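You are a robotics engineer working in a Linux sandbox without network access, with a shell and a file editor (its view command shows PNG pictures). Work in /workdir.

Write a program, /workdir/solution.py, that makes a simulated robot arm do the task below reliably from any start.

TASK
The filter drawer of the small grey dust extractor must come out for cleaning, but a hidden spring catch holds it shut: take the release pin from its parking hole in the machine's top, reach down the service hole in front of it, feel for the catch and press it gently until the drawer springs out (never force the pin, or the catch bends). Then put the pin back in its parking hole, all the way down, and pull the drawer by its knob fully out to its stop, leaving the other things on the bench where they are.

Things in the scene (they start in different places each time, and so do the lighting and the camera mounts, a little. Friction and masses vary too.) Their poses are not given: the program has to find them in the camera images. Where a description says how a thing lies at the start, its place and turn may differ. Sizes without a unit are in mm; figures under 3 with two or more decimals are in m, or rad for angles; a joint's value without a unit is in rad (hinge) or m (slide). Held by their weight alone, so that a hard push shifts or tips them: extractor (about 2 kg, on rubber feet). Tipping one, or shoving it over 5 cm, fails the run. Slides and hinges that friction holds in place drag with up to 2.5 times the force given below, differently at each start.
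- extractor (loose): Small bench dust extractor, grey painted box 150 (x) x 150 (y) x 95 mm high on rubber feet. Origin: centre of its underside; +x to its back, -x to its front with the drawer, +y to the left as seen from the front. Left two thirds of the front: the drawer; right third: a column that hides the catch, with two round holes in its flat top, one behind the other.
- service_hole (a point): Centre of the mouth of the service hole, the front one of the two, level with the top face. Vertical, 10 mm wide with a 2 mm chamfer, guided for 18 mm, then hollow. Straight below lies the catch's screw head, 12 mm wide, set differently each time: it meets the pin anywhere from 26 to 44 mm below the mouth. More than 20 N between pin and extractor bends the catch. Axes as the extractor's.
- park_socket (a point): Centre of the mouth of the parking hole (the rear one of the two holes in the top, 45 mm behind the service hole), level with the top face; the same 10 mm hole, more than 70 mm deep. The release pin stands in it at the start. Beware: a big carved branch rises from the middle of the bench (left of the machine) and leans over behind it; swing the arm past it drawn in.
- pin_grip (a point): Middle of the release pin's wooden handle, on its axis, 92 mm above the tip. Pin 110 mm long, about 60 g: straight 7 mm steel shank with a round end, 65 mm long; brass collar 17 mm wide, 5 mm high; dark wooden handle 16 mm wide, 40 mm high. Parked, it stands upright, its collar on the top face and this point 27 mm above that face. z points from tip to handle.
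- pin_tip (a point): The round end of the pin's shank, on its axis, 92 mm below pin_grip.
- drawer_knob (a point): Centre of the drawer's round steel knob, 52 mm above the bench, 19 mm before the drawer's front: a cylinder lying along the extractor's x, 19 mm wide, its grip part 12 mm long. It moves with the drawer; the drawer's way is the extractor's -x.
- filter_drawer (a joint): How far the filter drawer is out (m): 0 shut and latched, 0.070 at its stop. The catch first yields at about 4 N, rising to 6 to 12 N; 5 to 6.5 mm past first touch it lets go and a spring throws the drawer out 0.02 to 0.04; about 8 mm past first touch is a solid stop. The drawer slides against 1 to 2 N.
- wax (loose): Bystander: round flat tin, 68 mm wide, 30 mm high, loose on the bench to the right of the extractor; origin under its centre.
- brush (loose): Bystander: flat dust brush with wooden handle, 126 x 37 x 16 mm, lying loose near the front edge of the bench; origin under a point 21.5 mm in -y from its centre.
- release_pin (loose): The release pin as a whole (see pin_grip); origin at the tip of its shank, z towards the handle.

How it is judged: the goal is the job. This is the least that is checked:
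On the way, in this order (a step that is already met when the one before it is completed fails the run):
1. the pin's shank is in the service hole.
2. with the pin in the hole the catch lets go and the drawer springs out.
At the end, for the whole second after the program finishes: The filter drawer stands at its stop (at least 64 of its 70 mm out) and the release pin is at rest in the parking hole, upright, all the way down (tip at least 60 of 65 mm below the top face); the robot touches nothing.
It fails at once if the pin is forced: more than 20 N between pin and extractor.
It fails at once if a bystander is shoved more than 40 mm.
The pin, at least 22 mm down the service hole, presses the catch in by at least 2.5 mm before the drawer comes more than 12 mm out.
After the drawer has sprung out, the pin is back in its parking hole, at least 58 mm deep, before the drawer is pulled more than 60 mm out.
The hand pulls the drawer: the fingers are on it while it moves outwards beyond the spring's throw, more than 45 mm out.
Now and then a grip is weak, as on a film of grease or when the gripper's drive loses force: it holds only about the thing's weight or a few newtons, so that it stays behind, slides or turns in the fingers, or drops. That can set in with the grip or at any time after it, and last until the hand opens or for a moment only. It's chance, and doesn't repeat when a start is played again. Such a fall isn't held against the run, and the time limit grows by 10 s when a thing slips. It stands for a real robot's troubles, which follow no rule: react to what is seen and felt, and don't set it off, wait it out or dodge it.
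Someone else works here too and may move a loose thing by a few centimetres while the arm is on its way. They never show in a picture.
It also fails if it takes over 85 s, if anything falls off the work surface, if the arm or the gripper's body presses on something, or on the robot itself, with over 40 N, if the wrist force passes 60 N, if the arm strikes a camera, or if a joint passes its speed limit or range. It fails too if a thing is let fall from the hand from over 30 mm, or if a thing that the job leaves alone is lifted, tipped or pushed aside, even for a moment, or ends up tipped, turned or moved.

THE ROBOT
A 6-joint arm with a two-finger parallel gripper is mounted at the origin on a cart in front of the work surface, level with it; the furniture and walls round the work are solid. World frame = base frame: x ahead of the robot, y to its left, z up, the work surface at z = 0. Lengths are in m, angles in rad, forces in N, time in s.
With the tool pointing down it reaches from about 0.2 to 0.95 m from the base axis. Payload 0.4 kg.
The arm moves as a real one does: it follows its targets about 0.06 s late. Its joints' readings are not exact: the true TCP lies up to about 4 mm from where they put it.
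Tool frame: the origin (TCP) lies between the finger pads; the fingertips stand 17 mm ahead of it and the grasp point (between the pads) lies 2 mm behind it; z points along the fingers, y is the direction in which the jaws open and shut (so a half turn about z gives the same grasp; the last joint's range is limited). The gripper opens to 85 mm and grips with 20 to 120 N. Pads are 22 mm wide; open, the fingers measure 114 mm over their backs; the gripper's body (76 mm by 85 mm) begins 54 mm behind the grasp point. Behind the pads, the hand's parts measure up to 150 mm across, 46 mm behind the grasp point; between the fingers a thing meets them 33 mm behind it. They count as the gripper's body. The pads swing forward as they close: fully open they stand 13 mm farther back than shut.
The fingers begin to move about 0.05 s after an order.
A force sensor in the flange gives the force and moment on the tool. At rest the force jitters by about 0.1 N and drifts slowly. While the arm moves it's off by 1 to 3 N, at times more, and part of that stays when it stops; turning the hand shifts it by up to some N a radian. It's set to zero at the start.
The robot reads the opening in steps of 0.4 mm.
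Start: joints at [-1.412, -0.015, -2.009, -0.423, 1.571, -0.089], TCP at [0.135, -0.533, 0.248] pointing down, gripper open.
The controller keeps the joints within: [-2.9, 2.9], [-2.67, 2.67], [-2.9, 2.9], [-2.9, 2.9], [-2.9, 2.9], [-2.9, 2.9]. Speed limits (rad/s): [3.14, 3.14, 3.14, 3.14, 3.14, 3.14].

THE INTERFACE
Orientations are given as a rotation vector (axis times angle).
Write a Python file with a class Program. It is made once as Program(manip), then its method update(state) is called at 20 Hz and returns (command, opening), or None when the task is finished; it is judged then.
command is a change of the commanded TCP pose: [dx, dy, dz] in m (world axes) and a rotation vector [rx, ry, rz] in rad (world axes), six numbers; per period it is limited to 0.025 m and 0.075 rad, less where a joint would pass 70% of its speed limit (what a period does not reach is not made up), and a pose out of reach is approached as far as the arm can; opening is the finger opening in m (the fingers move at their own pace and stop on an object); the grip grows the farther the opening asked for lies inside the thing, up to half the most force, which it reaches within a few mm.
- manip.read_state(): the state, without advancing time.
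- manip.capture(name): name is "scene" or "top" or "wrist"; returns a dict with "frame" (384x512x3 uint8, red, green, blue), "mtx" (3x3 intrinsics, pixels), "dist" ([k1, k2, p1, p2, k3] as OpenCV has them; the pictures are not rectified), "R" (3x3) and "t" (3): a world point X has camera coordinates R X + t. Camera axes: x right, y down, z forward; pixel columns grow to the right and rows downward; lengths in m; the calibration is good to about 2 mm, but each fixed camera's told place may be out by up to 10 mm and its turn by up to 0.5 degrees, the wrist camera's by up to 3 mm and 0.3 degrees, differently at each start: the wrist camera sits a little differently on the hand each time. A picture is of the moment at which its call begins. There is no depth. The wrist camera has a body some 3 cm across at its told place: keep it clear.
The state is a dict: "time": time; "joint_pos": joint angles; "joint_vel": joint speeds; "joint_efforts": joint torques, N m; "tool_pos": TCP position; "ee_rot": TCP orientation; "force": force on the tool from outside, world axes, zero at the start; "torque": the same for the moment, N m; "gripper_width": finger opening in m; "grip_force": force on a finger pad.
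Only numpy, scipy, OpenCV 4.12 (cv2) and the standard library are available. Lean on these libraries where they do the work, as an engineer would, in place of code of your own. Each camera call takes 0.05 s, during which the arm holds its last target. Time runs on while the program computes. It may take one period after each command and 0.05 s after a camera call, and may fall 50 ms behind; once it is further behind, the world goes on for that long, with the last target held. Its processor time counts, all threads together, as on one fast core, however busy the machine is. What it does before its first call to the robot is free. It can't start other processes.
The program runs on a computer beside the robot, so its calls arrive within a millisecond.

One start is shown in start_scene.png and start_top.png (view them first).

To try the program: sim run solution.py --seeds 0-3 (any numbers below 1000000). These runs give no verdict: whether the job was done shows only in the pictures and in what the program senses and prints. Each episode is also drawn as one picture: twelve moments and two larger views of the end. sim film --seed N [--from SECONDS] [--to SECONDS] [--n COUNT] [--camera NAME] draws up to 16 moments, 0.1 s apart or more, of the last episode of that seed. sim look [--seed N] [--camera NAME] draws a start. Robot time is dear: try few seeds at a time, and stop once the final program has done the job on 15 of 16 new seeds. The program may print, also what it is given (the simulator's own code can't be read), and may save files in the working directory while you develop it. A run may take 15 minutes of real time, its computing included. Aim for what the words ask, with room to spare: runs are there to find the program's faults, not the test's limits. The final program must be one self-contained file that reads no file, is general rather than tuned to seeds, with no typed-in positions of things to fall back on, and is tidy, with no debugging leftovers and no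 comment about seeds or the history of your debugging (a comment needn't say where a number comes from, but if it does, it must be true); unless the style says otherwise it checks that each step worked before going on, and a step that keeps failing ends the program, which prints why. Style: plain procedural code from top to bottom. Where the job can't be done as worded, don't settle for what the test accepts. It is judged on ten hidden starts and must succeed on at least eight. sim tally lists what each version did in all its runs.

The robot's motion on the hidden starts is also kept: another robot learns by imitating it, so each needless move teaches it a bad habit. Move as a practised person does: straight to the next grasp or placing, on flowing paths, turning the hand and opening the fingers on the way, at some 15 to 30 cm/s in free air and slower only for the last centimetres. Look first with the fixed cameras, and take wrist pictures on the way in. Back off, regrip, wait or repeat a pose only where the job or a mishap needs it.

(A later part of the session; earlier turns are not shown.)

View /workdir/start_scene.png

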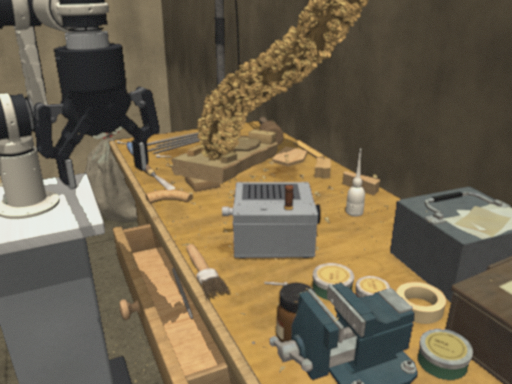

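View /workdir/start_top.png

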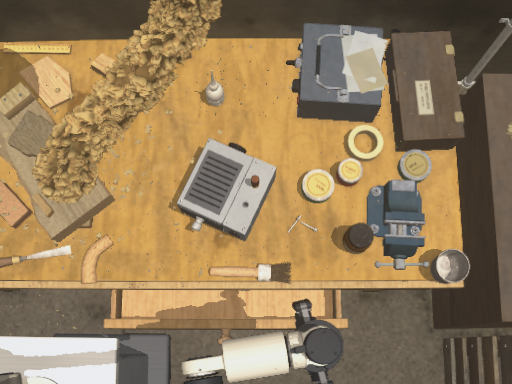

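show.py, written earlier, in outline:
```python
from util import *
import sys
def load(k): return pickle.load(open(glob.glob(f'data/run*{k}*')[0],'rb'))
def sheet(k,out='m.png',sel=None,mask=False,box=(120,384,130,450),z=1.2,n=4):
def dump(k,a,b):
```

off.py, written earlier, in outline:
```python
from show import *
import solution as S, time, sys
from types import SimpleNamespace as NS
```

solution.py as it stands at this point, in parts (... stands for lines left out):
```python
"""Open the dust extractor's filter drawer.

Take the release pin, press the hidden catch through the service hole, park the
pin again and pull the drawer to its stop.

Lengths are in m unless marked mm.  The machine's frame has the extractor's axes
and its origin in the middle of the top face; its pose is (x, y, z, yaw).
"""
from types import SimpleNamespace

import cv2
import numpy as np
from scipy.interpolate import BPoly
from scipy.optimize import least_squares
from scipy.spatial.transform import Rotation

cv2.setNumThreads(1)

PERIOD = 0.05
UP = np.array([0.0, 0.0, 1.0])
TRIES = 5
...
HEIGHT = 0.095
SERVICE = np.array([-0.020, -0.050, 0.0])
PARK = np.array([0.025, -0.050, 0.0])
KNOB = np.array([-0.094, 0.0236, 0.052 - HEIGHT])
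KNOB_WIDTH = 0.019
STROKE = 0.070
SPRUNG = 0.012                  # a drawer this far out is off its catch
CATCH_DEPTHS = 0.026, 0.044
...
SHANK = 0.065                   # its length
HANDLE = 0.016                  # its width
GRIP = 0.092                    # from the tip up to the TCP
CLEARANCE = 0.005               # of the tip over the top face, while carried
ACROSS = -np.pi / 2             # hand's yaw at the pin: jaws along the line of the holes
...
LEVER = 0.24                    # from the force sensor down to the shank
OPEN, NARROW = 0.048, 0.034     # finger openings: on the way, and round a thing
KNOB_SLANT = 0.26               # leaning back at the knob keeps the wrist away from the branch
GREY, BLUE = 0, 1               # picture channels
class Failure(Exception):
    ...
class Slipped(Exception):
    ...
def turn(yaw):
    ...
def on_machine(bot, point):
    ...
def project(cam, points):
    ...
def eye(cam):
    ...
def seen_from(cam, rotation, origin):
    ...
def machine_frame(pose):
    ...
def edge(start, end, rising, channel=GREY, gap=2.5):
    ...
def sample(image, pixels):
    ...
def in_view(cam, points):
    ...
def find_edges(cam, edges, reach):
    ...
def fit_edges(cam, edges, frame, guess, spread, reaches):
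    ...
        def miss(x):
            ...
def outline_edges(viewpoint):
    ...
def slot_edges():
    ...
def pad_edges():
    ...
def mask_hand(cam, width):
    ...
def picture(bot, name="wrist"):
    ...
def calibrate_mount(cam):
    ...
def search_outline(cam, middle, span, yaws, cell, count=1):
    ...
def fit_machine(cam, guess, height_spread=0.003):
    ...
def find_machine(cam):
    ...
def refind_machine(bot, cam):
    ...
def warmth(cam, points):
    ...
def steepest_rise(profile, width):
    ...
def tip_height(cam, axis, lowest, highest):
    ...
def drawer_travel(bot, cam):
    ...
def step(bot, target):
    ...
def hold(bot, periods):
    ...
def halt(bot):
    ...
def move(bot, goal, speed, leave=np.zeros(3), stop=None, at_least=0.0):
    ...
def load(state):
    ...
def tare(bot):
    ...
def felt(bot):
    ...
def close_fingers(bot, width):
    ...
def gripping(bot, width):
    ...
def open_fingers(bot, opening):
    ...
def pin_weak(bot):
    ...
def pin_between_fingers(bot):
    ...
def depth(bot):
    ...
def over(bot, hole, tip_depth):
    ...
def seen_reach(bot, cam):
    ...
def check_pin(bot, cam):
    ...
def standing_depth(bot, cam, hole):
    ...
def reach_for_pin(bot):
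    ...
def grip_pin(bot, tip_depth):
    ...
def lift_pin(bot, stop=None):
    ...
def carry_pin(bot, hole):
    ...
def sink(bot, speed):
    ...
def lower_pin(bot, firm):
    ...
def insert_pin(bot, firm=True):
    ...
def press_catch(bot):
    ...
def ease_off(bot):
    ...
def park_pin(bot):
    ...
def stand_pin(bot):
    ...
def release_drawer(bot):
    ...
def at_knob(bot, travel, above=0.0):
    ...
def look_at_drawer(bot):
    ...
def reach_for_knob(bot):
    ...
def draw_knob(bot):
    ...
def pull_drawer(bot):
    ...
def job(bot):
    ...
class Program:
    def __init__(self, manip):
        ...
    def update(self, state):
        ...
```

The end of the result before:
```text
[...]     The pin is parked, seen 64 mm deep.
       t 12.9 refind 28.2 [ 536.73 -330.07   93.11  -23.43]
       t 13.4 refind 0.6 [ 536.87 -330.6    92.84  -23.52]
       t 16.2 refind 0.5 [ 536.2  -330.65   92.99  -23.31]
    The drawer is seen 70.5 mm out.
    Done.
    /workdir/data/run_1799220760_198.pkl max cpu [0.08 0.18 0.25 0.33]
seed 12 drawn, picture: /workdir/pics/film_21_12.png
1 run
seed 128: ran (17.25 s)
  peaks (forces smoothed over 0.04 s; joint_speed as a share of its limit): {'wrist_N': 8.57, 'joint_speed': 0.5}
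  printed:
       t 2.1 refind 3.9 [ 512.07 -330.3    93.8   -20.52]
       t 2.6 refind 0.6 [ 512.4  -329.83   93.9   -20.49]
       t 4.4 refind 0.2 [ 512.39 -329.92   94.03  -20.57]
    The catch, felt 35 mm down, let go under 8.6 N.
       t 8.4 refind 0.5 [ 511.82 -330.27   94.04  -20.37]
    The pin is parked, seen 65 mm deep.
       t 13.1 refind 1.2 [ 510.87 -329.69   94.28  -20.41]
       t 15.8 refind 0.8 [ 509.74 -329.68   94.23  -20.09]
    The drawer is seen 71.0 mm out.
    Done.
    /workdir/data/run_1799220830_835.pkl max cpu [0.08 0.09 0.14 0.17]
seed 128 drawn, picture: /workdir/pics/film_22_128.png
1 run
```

```bash
cd /workdir; python3 -c "
from show import *
plot(['0760_198','_835'])"; cat solution.py | sed -n '285,700p'
```

View /workdir/m.png

View /workdir/pics/film_22_128.png

```text
    if share < 0.6 or np.linalg.norm(pose - bot.pose) > 0.02:
        yaws = bot.pose[3] + np.radians(np.arange(-24, 25, 4))
        guesses = [bot.pose, pose, *search_outline(cam, bot.pose[:3], 0.07, yaws, 0.003, count=3)]
        pose, share = max((fit_machine(cam, guess) for guess in guesses), key=lambda fit: fit[1])
    if share < 0.5:
        return np.inf
    before, bot.pose = on_machine(bot, PARK), pose
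    return np.linalg.norm(on_machine(bot, PARK) - before)


def warmth(cam, points):
    """About 1 on the bench and on the pin's brass and wood, about 0 on grey things."""
    values = sample(cam["image"], project(cam, points))
    return np.clip(-values[..., BLUE] / (abs(values[..., GREY]) + 10), 0, 0.8)


def steepest_rise(profile, width):
    """Where a profile (NaN where hidden) rises most, over width samples each side, and by how much."""
    rise = np.nan_to_num(np.correlate(profile, np.r_[-np.ones(width), np.ones(width)] / width))
    return rise.argmax() + width, rise.max()


def tip_height(cam, axis, lowest, highest):
    """The height of the tip of a pin upright on the given axis, from its collar; None if none is there."""
    towards = (eye(cam) - axis) * (1, 1, 0)
    towards /= np.linalg.norm(towards)
    heights = np.arange(lowest + SHANK - 0.012, highest + SHANK + 0.012, 0.00025)
    rim = axis * (1, 1, 0) + 0.0085 * towards + np.outer([-0.002, 0, 0.002], np.cross(towards, UP))
    index, rise = steepest_rise(warmth(cam, rim[:, None] + heights[:, None] * UP).mean(0), 48)
    return heights[index] - SHANK if rise > 0.2 else None


def drawer_travel(bot, cam):
    """How far the drawer is out, from where the top of its front gives way to the bench; None if hidden."""
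    view = seen_from(cam, *machine_frame(bot.pose))
    travels = np.arange(-0.010, STROKE + 0.015, 0.0005)
    x, y = np.meshgrid(-0.075 - travels, np.r_[-19:9:2, 40:67:2] / 1000)
    points = np.dstack([x, y, np.full(x.shape, -0.0125)])
    clear = in_view(view, points)
    count = clear.sum(0)
    profile = (warmth(view, points) * clear).sum(0) / np.where(count >= 3, count, np.nan)
    index, rise = steepest_rise(profile, 8)
    return travels[index] if rise > 0.15 else None


# -------------------------------------------------------------------- motion

def step(bot, target):
    """One period: go to target, while the hand turns smoothly to bot.heading and leans to bot.slant."""
    left = bot.heading - bot.yaw
    wanted = np.sign(left) * min(1.4, np.sqrt(7 * abs(left)), abs(left) / PERIOD)
    bot.spin = np.clip(wanted, bot.spin - 0.3, bot.spin + 0.3)
    bot.yaw += bot.spin * PERIOD
    bot.lean += np.clip((bot.slant - bot.lean) / 4, -0.018, 0.018)
    rotation = Rotation.from_euler("ZYZ", [bot.heading, -bot.lean, bot.yaw - bot.heading])
    command = np.r_[target - bot.target, (rotation * bot.rotation.inv()).as_rotvec()]
    bot.target, bot.rotation, bot.velocity = target, rotation, command[:3] / PERIOD
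    yield command, bot.opening


def hold(bot, periods):
    for _ in range(periods):
        yield from step(bot, bot.target)


def halt(bot):
    """Take the target back to where the hand has got to, easing the load on whatever it has met."""
    way = bot.velocity / max(np.linalg.norm(bot.velocity), 1e-6)
    yield from step(bot, bot.target - way * (way @ (bot.target - bot.state["tool_pos"])))
    bot.velocity = np.zeros(3)


def move(bot, goal, speed, leave=np.zeros(3), stop=None, at_least=0.0):
    """Flow from the present motion to goal, passing it with the velocity leave.

    Returns True if stop() ended the move early.
    """
    distance = np.linalg.norm(goal - bot.target)
    count = max(2, round(max(distance / speed, np.sqrt(distance / 0.3), at_least) / PERIOD))
    ends = [[bot.target, bot.velocity, np.zeros(3)], [goal, leave, np.zeros(3)]]
    for target in BPoly.from_derivatives([0, count * PERIOD], ends)(np.arange(1, count + 1) * PERIOD):
        if stop and stop():
            yield from halt(bot)
            return True
        yield from step(bot, target)
    return False


def load(state):
    """The load on the tool.  Its sideways part comes from the moment, which is the steadier reading."""
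    return np.array([-state["torque"][1] / LEVER, state["torque"][0] / LEVER, state["force"][2]])


def tare(bot):
    bot.zero = np.median([load(state) for state in bot.recent], axis=0)


def felt(bot):
    return load(bot.state) - bot.zero


def close_fingers(bot, width):
    """Grip a thing of the given width.  Returns True once it is firmly held."""
    bot.opening = width - 0.008
    for _ in range(14):
        yield from hold(bot, 1)
        if gripping(bot, width):
            return True
    return False


def gripping(bot, width):
    return abs(bot.state["gripper_width"] - width) < 0.004 and bot.state["grip_force"] > 20


def open_fingers(bot, opening):
    bot.opening = opening
    yield from hold(bot, 3)


# ------------------------------------------------------------ handling the pin

def pin_weak(bot):
    return not gripping(bot, HANDLE)


def pin_between_fingers(bot):
    return abs(bot.state["gripper_width"] - HANDLE) < 0.004


def depth(bot):
    """How far below the top face the tip of the held pin is."""
    return bot.pose[2] + bot.reach - bot.state["tool_pos"][2]


def over(bot, hole, tip_depth):
    """The TCP position that puts the held pin's tip at that depth in a hole."""
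    return on_machine(bot, hole + (0, bot.aside, bot.reach - tip_depth))


def seen_reach(bot, cam):
    """How far below the TCP the held pin's tip appears to be, or None."""
    rotation, origin = cam["tool"]
    axis = origin + rotation @ (bot.aside, 0, GRIP - SHANK)
    tip = tip_height(cam, axis, origin[2] - GRIP - 0.035, origin[2] - GRIP + 0.025)
    return None if tip is None else origin[2] - tip


def check_pin(bot, cam):
    reach = seen_reach(bot, cam)
    if pin_weak(bot) or reach is None or abs(reach - bot.seen) > 0.003:
        raise Slipped


def standing_depth(bot, cam, hole):
    """How deep the pin stands in a hole, or None if it is not there."""
    tip = tip_height(cam, on_machine(bot, hole), bot.pose[2] - SHANK - 0.012, bot.pose[2] - 0.012)
    return None if tip is None else bot.pose[2] - tip


def reach_for_pin(bot):
    """Swing over to the parked pin, correcting the aim with wrist pictures on the way in."""
    bot.opening, bot.heading = OPEN, bot.pose[3] + ACROSS
    yield from move(bot, on_machine(bot, PARK + (-0.025, -0.015, 0.112)), 0.19,
                    leave=turn(bot.pose[3]) @ (0.08, 0.05, -0.06))
    refind_machine(bot, picture(bot))
    for _ in range(TRIES):
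        bot.heading = bot.pose[3] + ACROSS
        yield from move(bot, on_machine(bot, PARK + 0.075 * UP), 0.11, leave=-0.06 * UP)
        cam = picture(bot)
        moved = refind_machine(bot, cam)
        if moved < 0.005:
            break
        if moved == np.inf:
            yield from move(bot, on_machine(bot, PARK + (0, 0.02, 0.16)), 0.15)
            refind_machine(bot, picture(bot))
    else:
        raise Failure("the wrist camera finds no steady place for the extractor")
    if standing_depth(bot, cam, PARK) is None:
        raise Failure("the pin is not in its parking hole")
    bot.heading = bot.pose[3] + ACROSS


def grip_pin(bot, tip_depth):
    """Grip the pin, which stands tip_depth deep in bot.hole."""
    bot.reach, bot.aside = GRIP, 0.0
    if bot.hole is PARK:
        bot.opening = NARROW
    tare(bot)
    if (yield from move(bot, over(bot, bot.hole, tip_depth), 0.075, stop=lambda: felt(bot)[2] > 6)):
        yield from move(bot, bot.target + 0.03 * UP, 0.1)
        raise Slipped
    tare(bot)
    held = yield from close_fingers(bot, HANDLE)
    cam = picture(bot)
    offset = turn(-bot.pose[3]) @ (cam["tool"][1] - on_machine(bot, bot.hole))
    bot.aside, bot.reach = offset[1], offset[2] + tip_depth
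    bot.doubt = 0.0 if bot.hole is PARK else 0.008      # a free pin can lean in the service hole
    bot.seen = seen_reach(bot, cam)
    if not held or bot.seen is None:
        raise Slipped


def lift_pin(bot, stop=None):
    top = over(bot, bot.hole, -CLEARANCE - bot.doubt)
    return (yield from move(bot, np.r_[bot.target[:2], top[2]], 0.09, stop=stop))


def carry_pin(bot, hole):
    """Draw the pin out of its hole and bring it, just clear of the top face, over the other."""
    if (yield from lift_pin(bot, stop=lambda: pin_weak(bot))):
        raise Slipped
    cam = picture(bot)
    check_pin(bot, cam)
    refind_machine(bot, cam)
    if bot.hole is SERVICE:
        bot.travel = drawer_travel(bot, cam) or bot.travel
    tare(bot)
    goal = over(bot, hole, -CLEARANCE - bot.doubt)
    if (yield from move(bot, goal, 0.07, stop=lambda: pin_weak(bot) or np.hypot(*felt(bot)[:2]) > 2.5)):
        bot.hole = min((PARK, SERVICE), key=lambda h: np.linalg.norm(over(bot, h, 0) - bot.target))
        yield from move(bot, np.r_[over(bot, bot.hole, 0)[:2], goal[2]], 0.04)
        raise Slipped
    bot.hole = hole
    check_pin(bot, picture(bot))
    tare(bot)


def sink(bot, speed):
    """One period of lowering the pin, giving way to the side of the hole."""
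    push = felt(bot)[:2]
    give = np.clip(push - np.clip(push, -0.6, 0.6), -4, 4) * 0.00008
    yield from step(bot, bot.target + np.r_[give, -speed * PERIOD])


def lower_pin(bot, firm):
    """Lower the pin until it meets something or is as deep as bot.hole can take it.

    It goes slowly at the mouth and near the bottom.  Without firm the grip is known to be
    weak, and it goes slowly all the way.
    """
    first, last, slow = (SHANK, SHANK, 0.014) if bot.hole is PARK else (*CATCH_DEPTHS, 0.020)
    while felt(bot)[2] < 2.8 and depth(bot) < last + 0.002 + bot.doubt:
        if not pin_between_fingers(bot) or (firm and pin_weak(bot)):
            break
        room = min(depth(bot) - 0.001, first - 0.004 - depth(bot)) - bot.doubt
        yield from sink(bot, np.clip(slow + 4 * room, slow, 0.07 if firm else 0.025))


def insert_pin(bot, firm=True):
    """Put the pin down bot.hole.  If it lands beside the mouth, look again and try a little to the side."""
    for nudge in (0.0, 0.003, -0.003, None):
        yield from lower_pin(bot, firm)
        if firm and pin_weak(bot):
            raise Slipped
        if not pin_between_fingers(bot) or (firm and depth(bot) > 0.020):
            return
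        yield from halt(bot)
        cam = picture(bot)
        if firm:
            check_pin(bot, cam)
        if cam["tool"][1][2] - (seen_reach(bot, cam) or bot.reach) < bot.pose[2] - 0.014:
            return
        if nudge is None:
            raise Failure("the pin does not go into the hole")
        yield from lift_pin(bot)
        refind_machine(bot, picture(bot))
        yield from move(bot, over(bot, bot.hole + (0, nudge, 0), -CLEARANCE - bot.doubt), 0.05)
        tare(bot)


def press_catch(bot):
    """Feel for the catch and press it, a little further each time, until the drawer is seen out."""
    yield from insert_pin(bot)
    touch, rest, stroke = depth(bot), bot.target, 0.0058
    while stroke < 0.010 and depth(bot) < CATCH_DEPTHS[1] + 0.010 + bot.doubt and not pin_weak(bot):
        if felt(bot)[2] < 1.5:
            touch, rest = depth(bot), bot.target
        if depth(bot) < touch + stroke and felt(bot)[2] < 14:
            yield from sink(bot, 0.010)
            continue
        yield from hold(bot, 2)
        cam = picture(bot)
        bot.travel = drawer_travel(bot, cam) or 0.0
        check_pin(bot, cam)
        if bot.travel > SPRUNG:
            print(f"The catch, felt {touch * 1000:.0f} mm down, let go under {felt(bot)[2]:.1f} N.")
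            yield from move(bot, rest, 0.05, leave=0.06 * UP)
            return
        stroke += 0.001
    check_pin(bot, picture(bot))
    yield from ease_off(bot)
    raise Failure("the catch does not let go")


def ease_off(bot):
    """Raise the hand until the pin no longer presses on anything."""
    for _ in range(15):
        if felt(bot)[2] < 2:
            return
        yield from sink(bot, -0.02)


def park_pin(bot):
    """Seat the pin in the parking hole and let go of it."""
    yield from insert_pin(bot)
    yield from halt(bot)
    check_pin(bot, picture(bot))
    if depth(bot) < SHANK - 0.022:
        raise Failure("the pin jams in the parking hole")
    yield from open_fingers(bot, OPEN)


def stand_pin(bot):
    """After a slip, leave the pin standing in a hole, the open hand round or over it.  Returns its depth."""
    yield from halt(bot)
    if pin_between_fingers(bot):
        bot.reach = seen_reach(bot, picture(bot)) or bot.reach
        yield from insert_pin(bot, firm=False)
        yield from ease_off(bot)
    if not pin_between_fingers(bot):
        yield from open_fingers(bot, OPEN)
    cam = picture(bot)
    refind_machine(bot, cam)
    if bot.hole is SERVICE:
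        bot.travel = drawer_travel(bot, cam) or bot.travel
    for hole in (bot.hole, SERVICE if bot.hole is PARK else PARK):
        tip_depth = standing_depth(bot, cam, hole)
        if tip_depth is not None:
            break
    else:
        raise Failure("the pin has fallen and stands in neither hole")
    bot.hole, above = hole, on_machine(bot, hole + 0.115 * UP)
    if pin_between_fingers(bot):
        yield from open_fingers(bot, NARROW)
    if np.linalg.norm((bot.target - above)[:2]) > 0.010:
        yield from move(bot, np.r_[bot.target[:2], above[2]], 0.1)
        yield from move(bot, above, 0.1)
    return SHANK if hole is PARK else np.clip(tip_depth, *CATCH_DEPTHS)


def release_drawer(bot):
    """Take the pin, spring the catch with it and park it again, gripping afresh after any slip."""
    bot.hole, bot.travel, tip_depth = PARK, 0.0, SHANK
    for _ in range(TRIES):
        try:
            yield from grip_pin(bot, tip_depth)
            if bot.travel < SPRUNG:
                if bot.hole is PARK:
                    yield from carry_pin(bot, SERVICE)
                yield from press_catch(bot)
            yield from carry_pin(bot, PARK)
            yield from park_pin(bot)
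            return
        except Slipped:
            print(f"The pin slipped at {bot.state['time']:.1f} s.")
            tip_depth = yield from stand_pin(bot)
            if bot.travel > SPRUNG and bot.hole is PARK:
                return
    raise Failure("the pin keeps slipping")


# ---------------------------------------------------------------- the drawer

def at_knob(bot, travel, above=0.0):
    """The TCP position for gripping the knob, a little outward and high to keep off the drawer's front."""
    return on_machine(bot, KNOB + (-travel - 0.003 - above / 8, 0, 0.005 + above))


def look_at_drawer(bot):
    """Update the machine's pose and the drawer's travel.  Returns how far the machine moved."""
    cam = picture(bot)
    moved = refind_machine(bot, cam)
    bot.heading, bot.travel = bot.pose[3], drawer_travel(bot, cam)
    if bot.travel is None:
        raise Failure("the wrist camera does not show the drawer")
    return moved


def reach_for_knob(bot):
    """Rise off the parked pin and swing down in front of the machine, turning the hand on the way."""
    bot.opening, bot.heading = OPEN, bot.pose[3]
    clear = on_machine(bot, PARK + 0.072 * UP)
    if bot.target[2] < clear[2]:
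        yield from move(bot, clear, 0.11, leave=turn(bot.pose[3]) @ (-0.04, 0, 0.10))
    parked = standing_depth(bot, picture(bot), PARK)
    if parked is None or parked < SHANK - 0.010:
        raise Failure("the pin is not all the way down its parking hole")
    print(f"The pin is parked, seen {parked * 1000:.0f} mm deep.")
    bot.slant = KNOB_SLANT
    for _ in range(TRIES):
        yield from move(bot, at_knob(bot, bot.travel, 0.075), 0.17, leave=-0.10 * UP)
        if look_at_drawer(bot) < 0.007:
            return
    raise Failure("the wrist camera finds no steady place for the extractor")


def draw_knob(bot):
    """Pull the gripped knob until the stop is felt, the stroke is used up or the grip fails."""
    outward = -turn(bot.pose[3])[:, 0]
    tare(bot)
    if (yield from move(bot, at_knob(bot, max(bot.travel, STROKE - 0.005)), 0.07, leave=0.018 * outward,
                        stop=lambda: not gripping(bot, KNOB_WIDTH) or felt(bot) @ outward < -14)):
        return
    tare(bot)
    while (at_knob(bot, STROKE + 0.006) - bot.target) @ outward > 0:
        if not gripping(bot, KNOB_WIDTH) or felt(bot) @ outward < -2.5:
            break
        yield from step(bot, bot.target + 0.018 * PERIOD * outward)
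    yield from halt(bot)


def pull_drawer(bot):
    """Grip the knob, pull, let go and look; again if the drawer is short of its stop."""
    for _ in range(TRIES):
        tare(bot)
```

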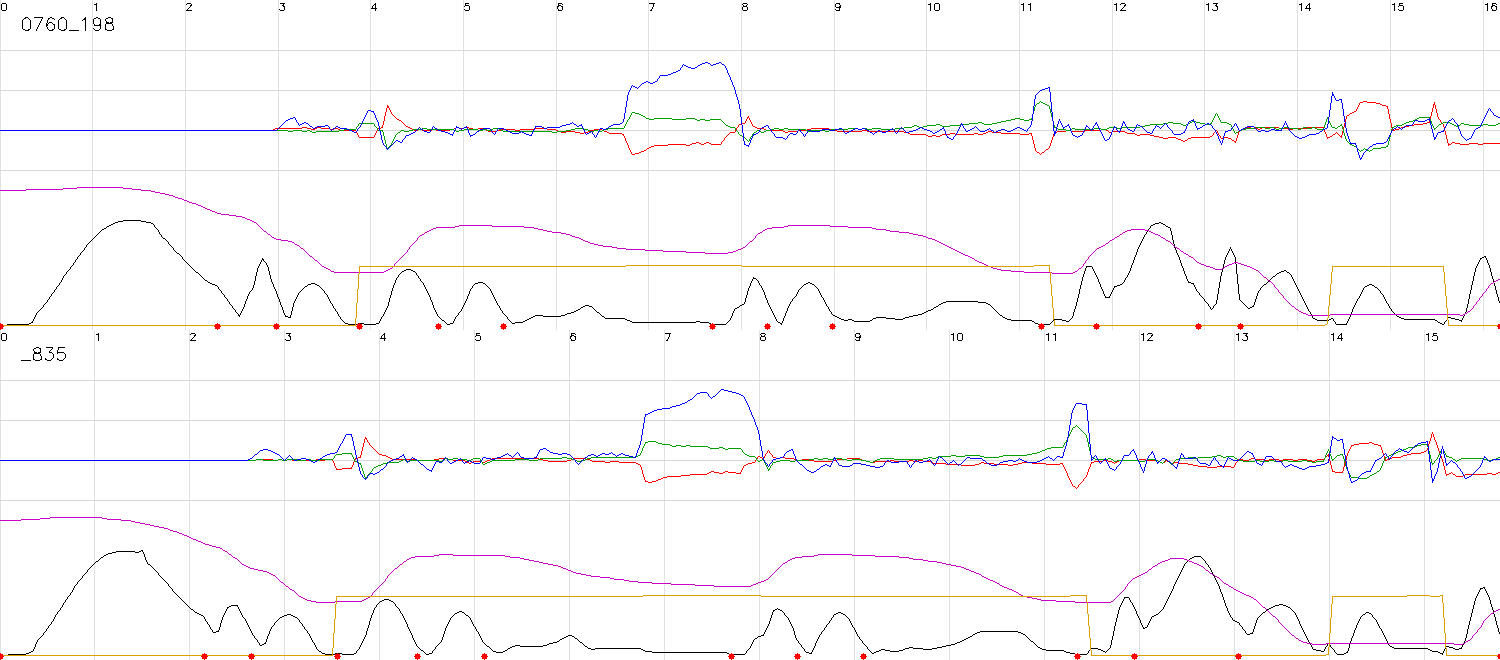

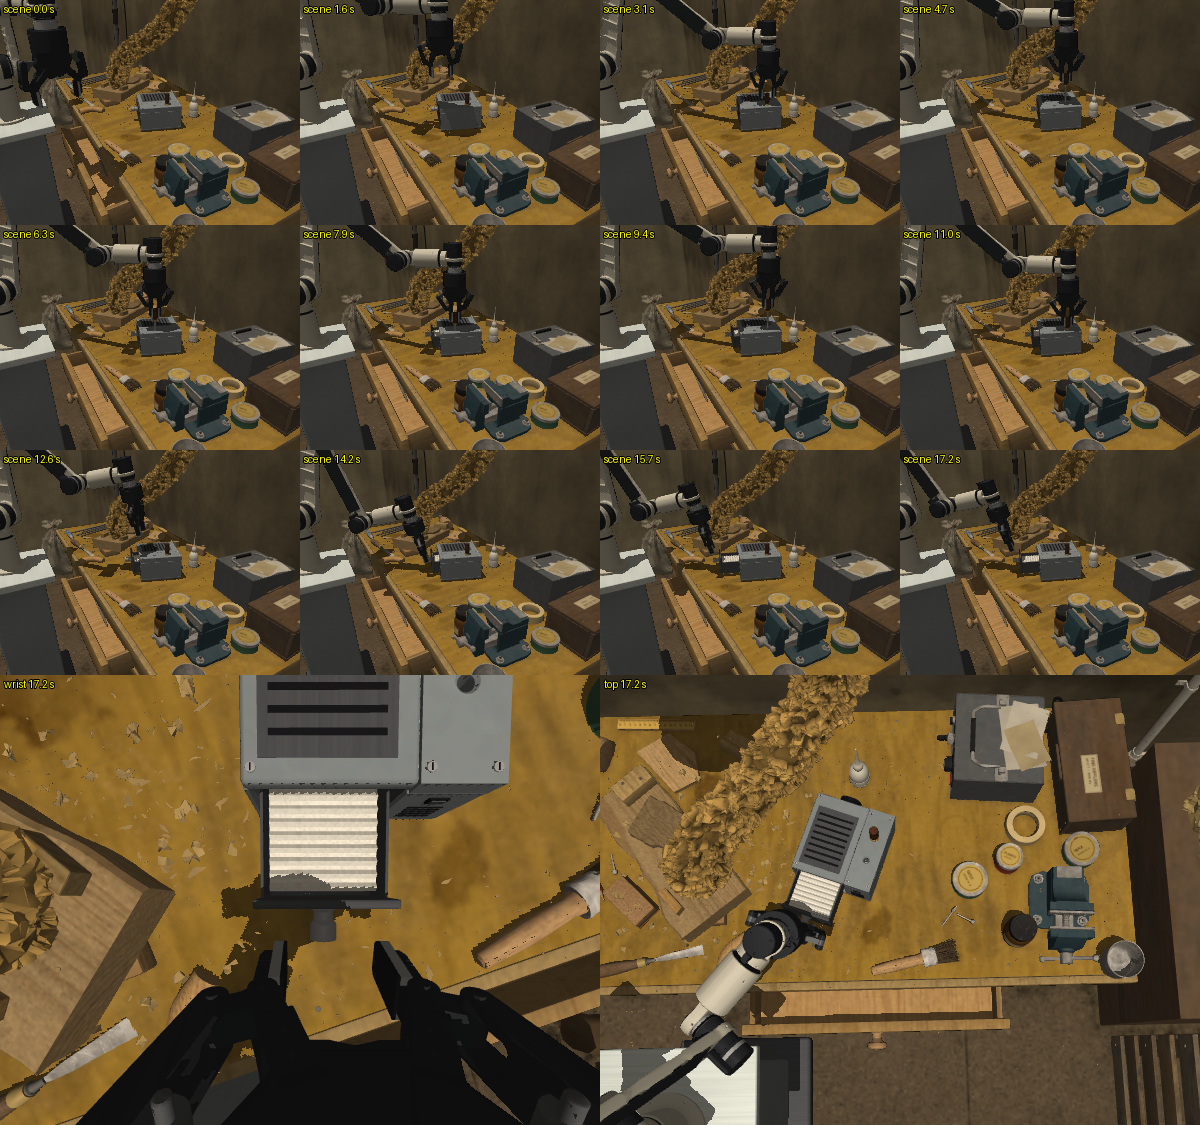

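```bash
cd /workdir; python3 - <<'E'
s=open('solution.py').read()
def rep(a,b):
    global s
    assert s.count(a)==1,a
    s=s.replace(a,b)
rep(", stop=None, at_least=0.0):",", stop=None):")
rep("np.sqrt(distance / 0.3), at_least)","np.sqrt(distance / 0.3))")
rep("""        if felt(bot)[2] < 1.5:
""","""        if felt(bot)[2] < 1.8:
""")
rep("""        stroke += 0.001
""","""        if felt(bot)[2] > 5:
            stroke += 0.001
        else:                                   # too light to be the catch
            touch, rest = depth(bot), bot.target
""")
rep("""    yield from insert_pin(bot)
    yield from halt(bot)
    check_pin(bot, picture(bot))
    if depth(bot) < SHANK - 0.022:
""","""    for last_try in (False, False, True):
        yield from insert_pin(bot)
        yield from halt(bot)
        check_pin(bot, picture(bot))
        if last_try or depth(bot) > SHANK - 0.005 - bot.doubt:
            break
        yield from move(bot, bot.target + 0.004 * UP, 0.02)
        yield from hold(bot, 3)
        tare(bot)
    if depth(bot) < SHANK - 0.022:              # any less, and it slides home by itself
""")
rep("# any less, and it slides home by itself","# from deeper than this it slides home by itself")
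rep("felt(bot) @ outward < -2.5","felt(bot) @ outward < -3.2")
rep('''"""About 1 on the bench''','''"""Up to 0.8 on the bench''')
rep('''def reach_for_pin(bot):''','''def reach_for_pin(bot):''')
rep('''its pose is (x, y, z, yaw).
"""''','''its pose is (x, y, z, yaw).

Steps that move the arm are generators, yielding one command per period.  They
share the namespace `bot`, which holds among other things:
    pose, travel   where the machine is and how far its drawer is out
    hole           the hole that the pin is in or over
    reach, aside   the held pin's tip: how far below the TCP, and how far off it along the pads
    seen, doubt    that reach as the camera saw it when gripped, and how far wrong it may be
"""''')
open('solution.py','w').write(s)
E
python3 -m pyflakes solution.py 2>/dev/null; awk 'length>110' solution.py; sim run solution.py --seeds 1000-1003
```

```text
seed 1000: ran (16.8 s)
  peaks (forces smoothed over 0.04 s; joint_speed as a share of its limit): {'wrist_N': 8.52, 'joint_speed': 0.52}
  printed:
    The catch, felt 35 mm down, let go under 7.9 N.
    The pin is parked, seen 64 mm deep.
    The drawer is seen 70.0 mm out.
    Done.
seed 1001: ran (17.4 s)
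  peaks (forces smoothed over 0.04 s; joint_speed as a share of its limit): {'wrist_N': 7.97, 'joint_speed': 0.5}
  printed:
    The catch, felt 42 mm down, let go under 8.3 N.
    The pin is parked, seen 65 mm deep.
    The drawer is seen 70.5 mm out.
    Done.
seed 1002: ran (16.95 s, 0.05 s of it while the program computed)
  peaks (forces smoothed over 0.04 s; joint_speed as a share of its limit): {'wrist_N': 7.89, 'joint_speed': 0.51}
  printed:
    The catch, felt 31 mm down, let go under 8.1 N.
    The pin is parked, seen 62 mm deep.
    The drawer is seen 70.5 mm out.
    Done.
seed 1003: ran (16.4 s)
  peaks (forces smoothed over 0.04 s; joint_speed as a share of its limit): {'wrist_N': 8.89, 'joint_speed': 0.51}
  printed:
    The catch, felt 28 mm down, let go under 8.1 N.
    The pin is parked, seen 64 mm deep.
    The drawer is seen 70.5 mm out.
    Done.
seed 1000 drawn, picture: /workdir/pics/film_26_1000.png
seed 1001 drawn, picture: /workdir/pics/film_26_1001.png
seed 1002 drawn, picture: /workdir/pics/film_26_1002.png
seed 1003 drawn, picture: /workdir/pics/film_26_1003.png
4 run
```

```bash
cd /workdir; sim run solution.py --seeds 1004-1009
```

```text
seed 1004: ran (17.05 s, 0.05 s of it while the program computed)
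  peaks (forces smoothed over 0.04 s; joint_speed as a share of its limit): {'wrist_N': 8.46, 'joint_speed': 0.52}
  printed:
    The catch, felt 40 mm down, let go under 7.6 N.
    The pin is parked, seen 65 mm deep.
    The drawer is seen 70.5 mm out.
    Done.
seed 1005: ran (16.97 s, 0.07 s of it while the program computed)
  peaks (forces smoothed over 0.04 s; joint_speed as a share of its limit): {'wrist_N': 7.9, 'joint_speed': 0.51}
  printed:
    The catch, felt 33 mm down, let go under 8.6 N.
    The pin is parked, seen 63 mm deep.
    The drawer is seen 70.5 mm out.
    Done.
seed 1006: ran (16.97 s, 0.07 s of it while the program computed)
  peaks (forces smoothed over 0.04 s; joint_speed as a share of its limit): {'wrist_N': 7.61, 'joint_speed': 0.51}
  printed:
    The catch, felt 32 mm down, let go under 8.1 N.
    The pin is parked, seen 64 mm deep.
    The drawer is seen 70.5 mm out.
    Done.
seed 1007: ran (17.12 s, 0.07 s of it while the program computed)
  peaks (forces smoothed over 0.04 s; joint_speed as a share of its limit): {'wrist_N': 8.18, 'joint_speed': 0.52}
  printed:
    The catch, felt 38 mm down, let go under 8.2 N.
    The pin is parked, seen 63 mm deep.
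    The drawer is seen 70.0 mm out.
    Done.
seed 1008: ran (17.0 s)
  peaks (forces smoothed over 0.04 s; joint_speed as a share of its limit): {'wrist_N': 8.38, 'joint_speed': 0.52}
  printed:
    The catch, felt 40 mm down, let go under 8.2 N.
    The pin is parked, seen 65 mm deep.
    The drawer is seen 71.0 mm out.
    Done.
seed 1009: ran (17.2 s)
  peaks (forces smoothed over 0.04 s; joint_speed as a share of its limit): {'wrist_N': 8.05, 'joint_speed': 0.53}
  printed:
    The catch, felt 44 mm down, let go under 8.4 N.
    The pin is parked, seen 64 mm deep.
    The drawer is seen 71.0 mm out.
    Done.
seed 1004 drawn, picture: /workdir/pics/film_32_1004.png
seed 1005 drawn, picture: /workdir/pics/film_32_1005.png
seed 1006 drawn, picture: /workdir/pics/film_32_1006.png
seed 1007 drawn, picture: /workdir/pics/film_32_1007.png
seed 1008 drawn, picture: /workdir/pics/film_32_1008.png
seed 1009 drawn, picture: /workdir/pics/film_32_1009.png
6 run
```

```bash
cd /workdir; sim run solution.py --seeds 1010-1015; python3 -c "
import cv2,glob,numpy as np
T=[]
for s in range(1000,1016):
    im=cv2.imread(glob.glob(f'pics/film_*_{s}.png')[0]);t=im[675+90:675+380,600+110:600+490].copy();cv2.putText(t,str(s),(4,16),0,.6,(255,255,255),2);T.append(t)
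cv2.imwrite('m.png',np.vstack([np.hstack(T[i:i+4]) for i in range(0,16,4)]))"; sim tally
```

View /workdir/m.png

```text
seed 1010: ran (17.45 s)
  peaks (forces smoothed over 0.04 s; joint_speed as a share of its limit): {'wrist_N': 8.86, 'joint_speed': 0.51}
  printed:
    The catch, felt 44 mm down, let go under 7.5 N.
    The pin is parked, seen 62 mm deep.
    The drawer is seen 70.5 mm out.
    Done.
seed 1011: ran (16.35 s, 0.05 s of it while the program computed)
  peaks (forces smoothed over 0.04 s; joint_speed as a share of its limit): {'wrist_N': 7.58, 'joint_speed': 0.54}
  printed:
    The catch, felt 28 mm down, let go under 7.7 N.
    The pin is parked, seen 65 mm deep.
    The drawer is seen 70.0 mm out.
    Done.
seed 1012: ran (16.35 s, 0.05 s of it while the program computed)
  peaks (forces smoothed over 0.04 s; joint_speed as a share of its limit): {'wrist_N': 7.71, 'joint_speed': 0.5}
  printed:
    The catch, felt 28 mm down, let go under 7.5 N.
    The pin is parked, seen 64 mm deep.
    The drawer is seen 71.0 mm out.
    Done.
seed 1013: ran (16.95 s)
  peaks (forces smoothed over 0.04 s; joint_speed as a share of its limit): {'wrist_N': 8.68, 'joint_speed': 0.51}
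  printed:
    The catch, felt 32 mm down, let go under 8.0 N.
    The pin is parked, seen 64 mm deep.
    The drawer is seen 71.0 mm out.
    Done.
seed 1014: ran (17.1 s)
  peaks (forces smoothed over 0.04 s; joint_speed as a share of its limit): {'wrist_N': 8.23, 'joint_speed': 0.49}
  printed:
    The catch, felt 35 mm down, let go under 7.2 N.
    The pin is parked, seen 63 mm deep.
    The drawer is seen 71.0 mm out.
    Done.
seed 1015: ran (17.32 s, 0.07 s of it while the program computed)
  peaks (forces smoothed over 0.04 s; joint_speed as a share of its limit): {'wrist_N': 7.48, 'joint_speed': 0.51}
  printed:
    The catch, felt 39 mm down, let go under 8.2 N.
    The pin is parked, seen 65 mm deep.
    The drawer is seen 70.5 mm out.
    Done.
seed 1010 drawn, picture: /workdir/pics/film_38_1010.png
seed 1011 drawn, picture: /workdir/pics/film_38_1011.png
seed 1012 drawn, picture: /workdir/pics/film_38_1012.png
seed 1013 drawn, picture: /workdir/pics/film_38_1013.png
seed 1014 drawn, picture: /workdir/pics/film_38_1014.png
seed 1015 drawn, picture: /workdir/pics/film_38_1015.png
6 run
versions 1-3: 6 runs
version 4, dev.py: 3 runs, on seeds 0-2; peak wrist force 10 N, highest fall 0 mm, largest shift of a thing to be left alone 0 mm
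version 5, dev.py: 4 runs, on seeds 3-6; peak wrist force 8 N, highest fall 0 mm, largest shift of a thing to be left alone 0 mm
version 6, f_A.py: 1 runs, on seeds 7; peak wrist force 9 N, highest fall 4 mm, largest shift of a thing to be left alone 0 mm
version 7, f_B.py: 1 runs, on seeds 8; peak wrist force 9 N, highest fall 50 mm, largest shift of a thing to be left alone 0 mm
version 8, f_C.py: 1 runs, on seeds 9; peak wrist force 8 N, highest fall 38 mm, largest shift of a thing to be left alone 0 mm
version 9, f_D.py: 1 runs, on seeds 10; peak wrist force 8 N, highest fall 26 mm, largest shift of a thing to be left alone 0 mm
version 10, f_E.py: 1 runs, on seeds 4; peak wrist force 8 N, highest fall 16 mm, largest shift of a thing to be left alone 0 mm
version 11, f_F.py: 1 runs, on seeds 11; peak wrist force 10 N, highest fall 0 mm, largest shift of a thing to be left alone 0 mm
version 12, f_M.py: 1 runs, on seeds 12; peak wrist force 17 N, highest fall 0 mm, largest shift of a thing to be left alone 0 mm
version 13, f_M.py: 1 runs, on seeds 12; peak wrist force 8 N, highest fall 0 mm, largest shift of a thing to be left alone 0 mm
version 14, dev.py: 1 runs, on seeds 128; peak wrist force 9 N, highest fall 0 mm, largest shift of a thing to be left alone 0 mm
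version 15, solution.py as it stands: 16 runs, on seeds 1000-1015; peak wrist force 9 N, highest fall 0 mm, largest shift of a thing to be left alone 0 mm
```

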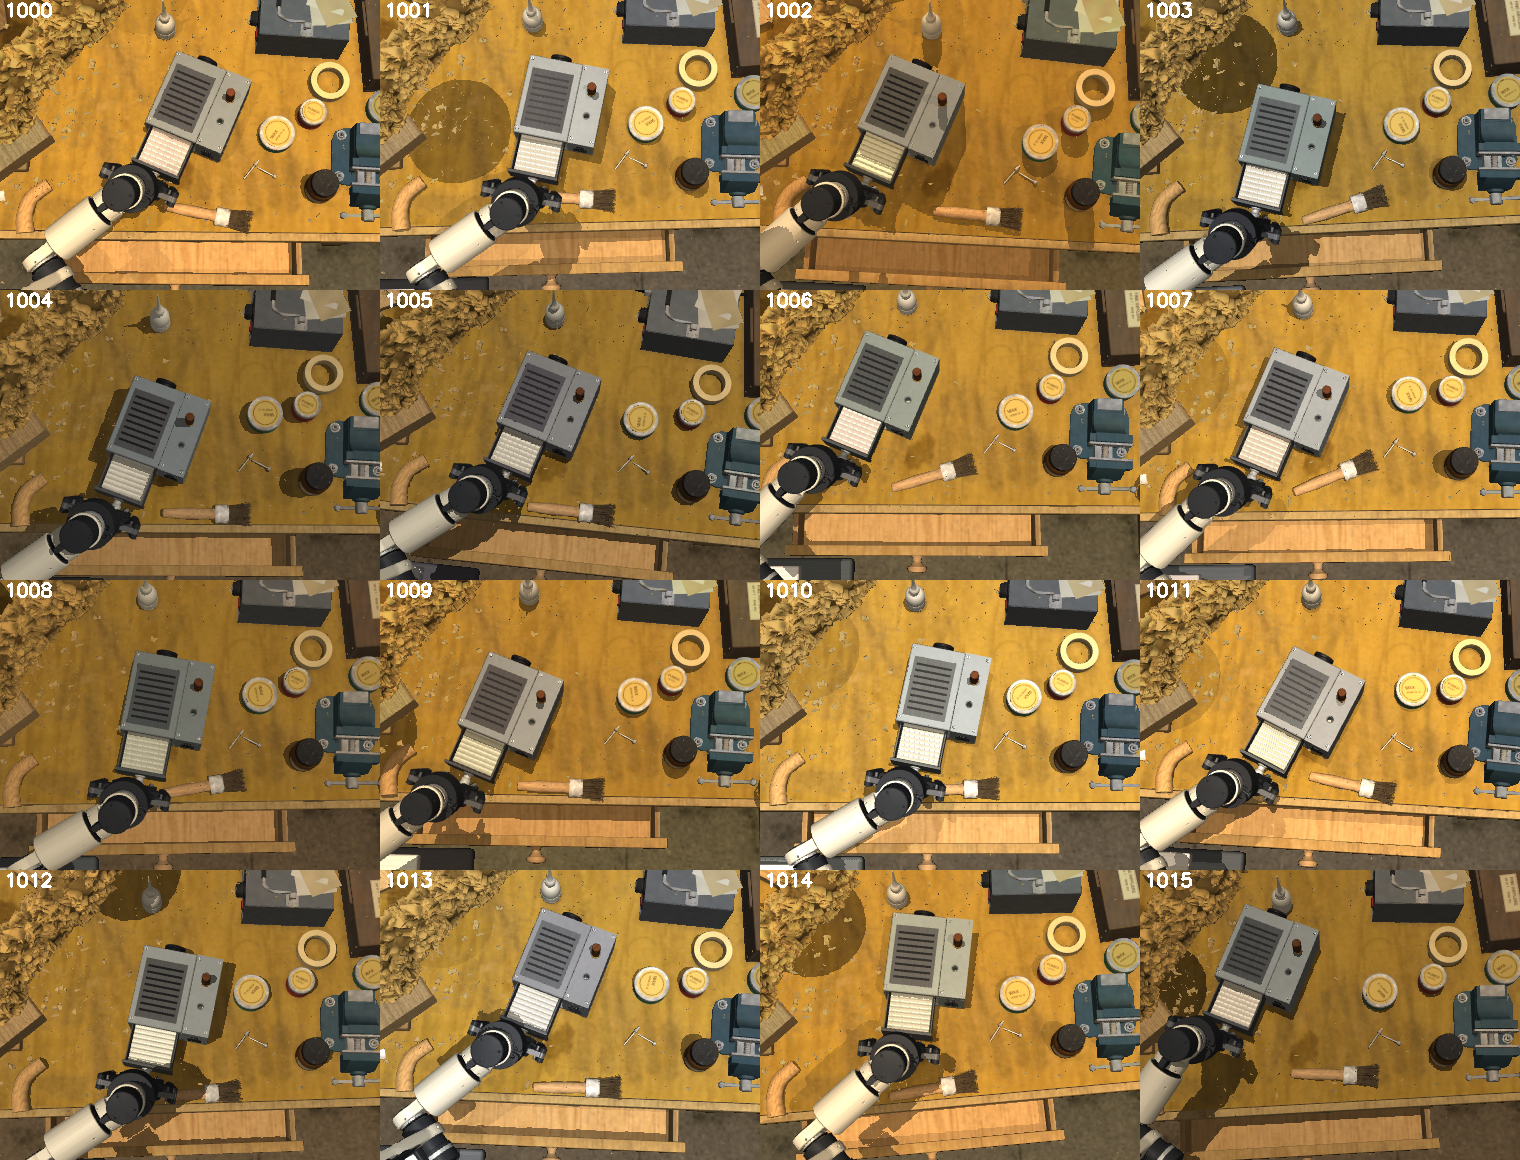

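```bash
cd /workdir; cat > replay.py <<'E'
from show import *
import off, solution as S
from types import SimpleNamespace as NS
for k,t,hole in(('_487',3.6,S.PARK),('_424',7.3,S.SERVICE),('_255',8.6,S.SERVICE)):
    log,pics=load(k);p=min(pics,key=lambda p:abs(p['time']-t));st=dict(min(log,key=lambda l:abs(l['time']-p['time'])))
    S.picture=lambda b,n='wrist':off.prep(p)
    y=p['pose'][3]+S.ACROSS
    b=NS(state=st,recent=[st],pose=p['pose'].copy(),hole=hole,travel=0.,reach=S.GRIP,aside=0.,doubt=0.,seen=S.GRIP,target=st['tool_pos'].copy(),velocity=np.zeros(3),heading=y,yaw=y,spin=0.,lean=0.,slant=0.,rotation=Rot.from_euler('z',y),opening=.008)
    S.tare(b);g=S.stand_pin(b);n=0
    try:
        while True: next(g);st['tool_pos']=b.target.copy();n+=1
    except StopIteration as e: print(k,'steps',n,'depth',e.value,'hole',b.hole,'travel',b.travel,'opening',b.opening)
E
python3 replay.py; grep -n -i "seed\|debug\|open(\|pickle" solution.py; mkdir -p dev_files; mv f_*.py dev.py dbg.py fault.py head.py motion.py job0.py tail.py probe*.py *fit.py vis.py st2.py st3.py stats.py replay.py off.py show.py util.py m*.png r*.png data looks dev_files/; ls; sim tally solution.py
```

```text
_487 steps 13 depth 0.065 hole [ 0.025 -0.05   0.   ] travel 0.0 opening 0.034
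_424 steps 14 depth 0.03749999999999995 hole [-0.02 -0.05  0.  ] travel 0.004500000000000013 opening 0.034
_255 steps 4 depth 0.044 hole [-0.02 -0.05  0.  ] travel 0.023000000000000027 opening 0.048
dev_files
pics
solution.py
start_scene.png
start_top.png
versions 1-3: 6 runs
version 4, dev.py: 3 runs, on seeds 0-2; peak wrist force 10 N, highest fall 0 mm, largest shift of a thing to be left alone 0 mm
version 5, dev.py: 4 runs, on seeds 3-6; peak wrist force 8 N, highest fall 0 mm, largest shift of a thing to be left alone 0 mm
version 6, f_A.py: 1 runs, on seeds 7; peak wrist force 9 N, highest fall 4 mm, largest shift of a thing to be left alone 0 mm
version 7, f_B.py: 1 runs, on seeds 8; peak wrist force 9 N, highest fall 50 mm, largest shift of a thing to be left alone 0 mm
version 8, f_C.py: 1 runs, on seeds 9; peak wrist force 8 N, highest fall 38 mm, largest shift of a thing to be left alone 0 mm
version 9, f_D.py: 1 runs, on seeds 10; peak wrist force 8 N, highest fall 26 mm, largest shift of a thing to be left alone 0 mm
version 10, f_E.py: 1 runs, on seeds 4; peak wrist force 8 N, highest fall 16 mm, largest shift of a thing to be left alone 0 mm
version 11, f_F.py: 1 runs, on seeds 11; peak wrist force 10 N, highest fall 0 mm, largest shift of a thing to be left alone 0 mm
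version 12, f_M.py: 1 runs, on seeds 12; peak wrist force 17 N, highest fall 0 mm, largest shift of a thing to be left alone 0 mm
version 13, f_M.py: 1 runs, on seeds 12; peak wrist force 8 N, highest fall 0 mm, largest shift of a thing to be left alone 0 mm
version 14, dev.py: 1 runs, on seeds 128; peak wrist force 9 N, highest fall 0 mm, largest shift of a thing to be left alone 0 mm
version 15, solution.py as it stands: 16 runs, on seeds 1000-1015; peak wrist force 9 N, highest fall 0 mm, largest shift of a thing to be left alone 0 mm
```

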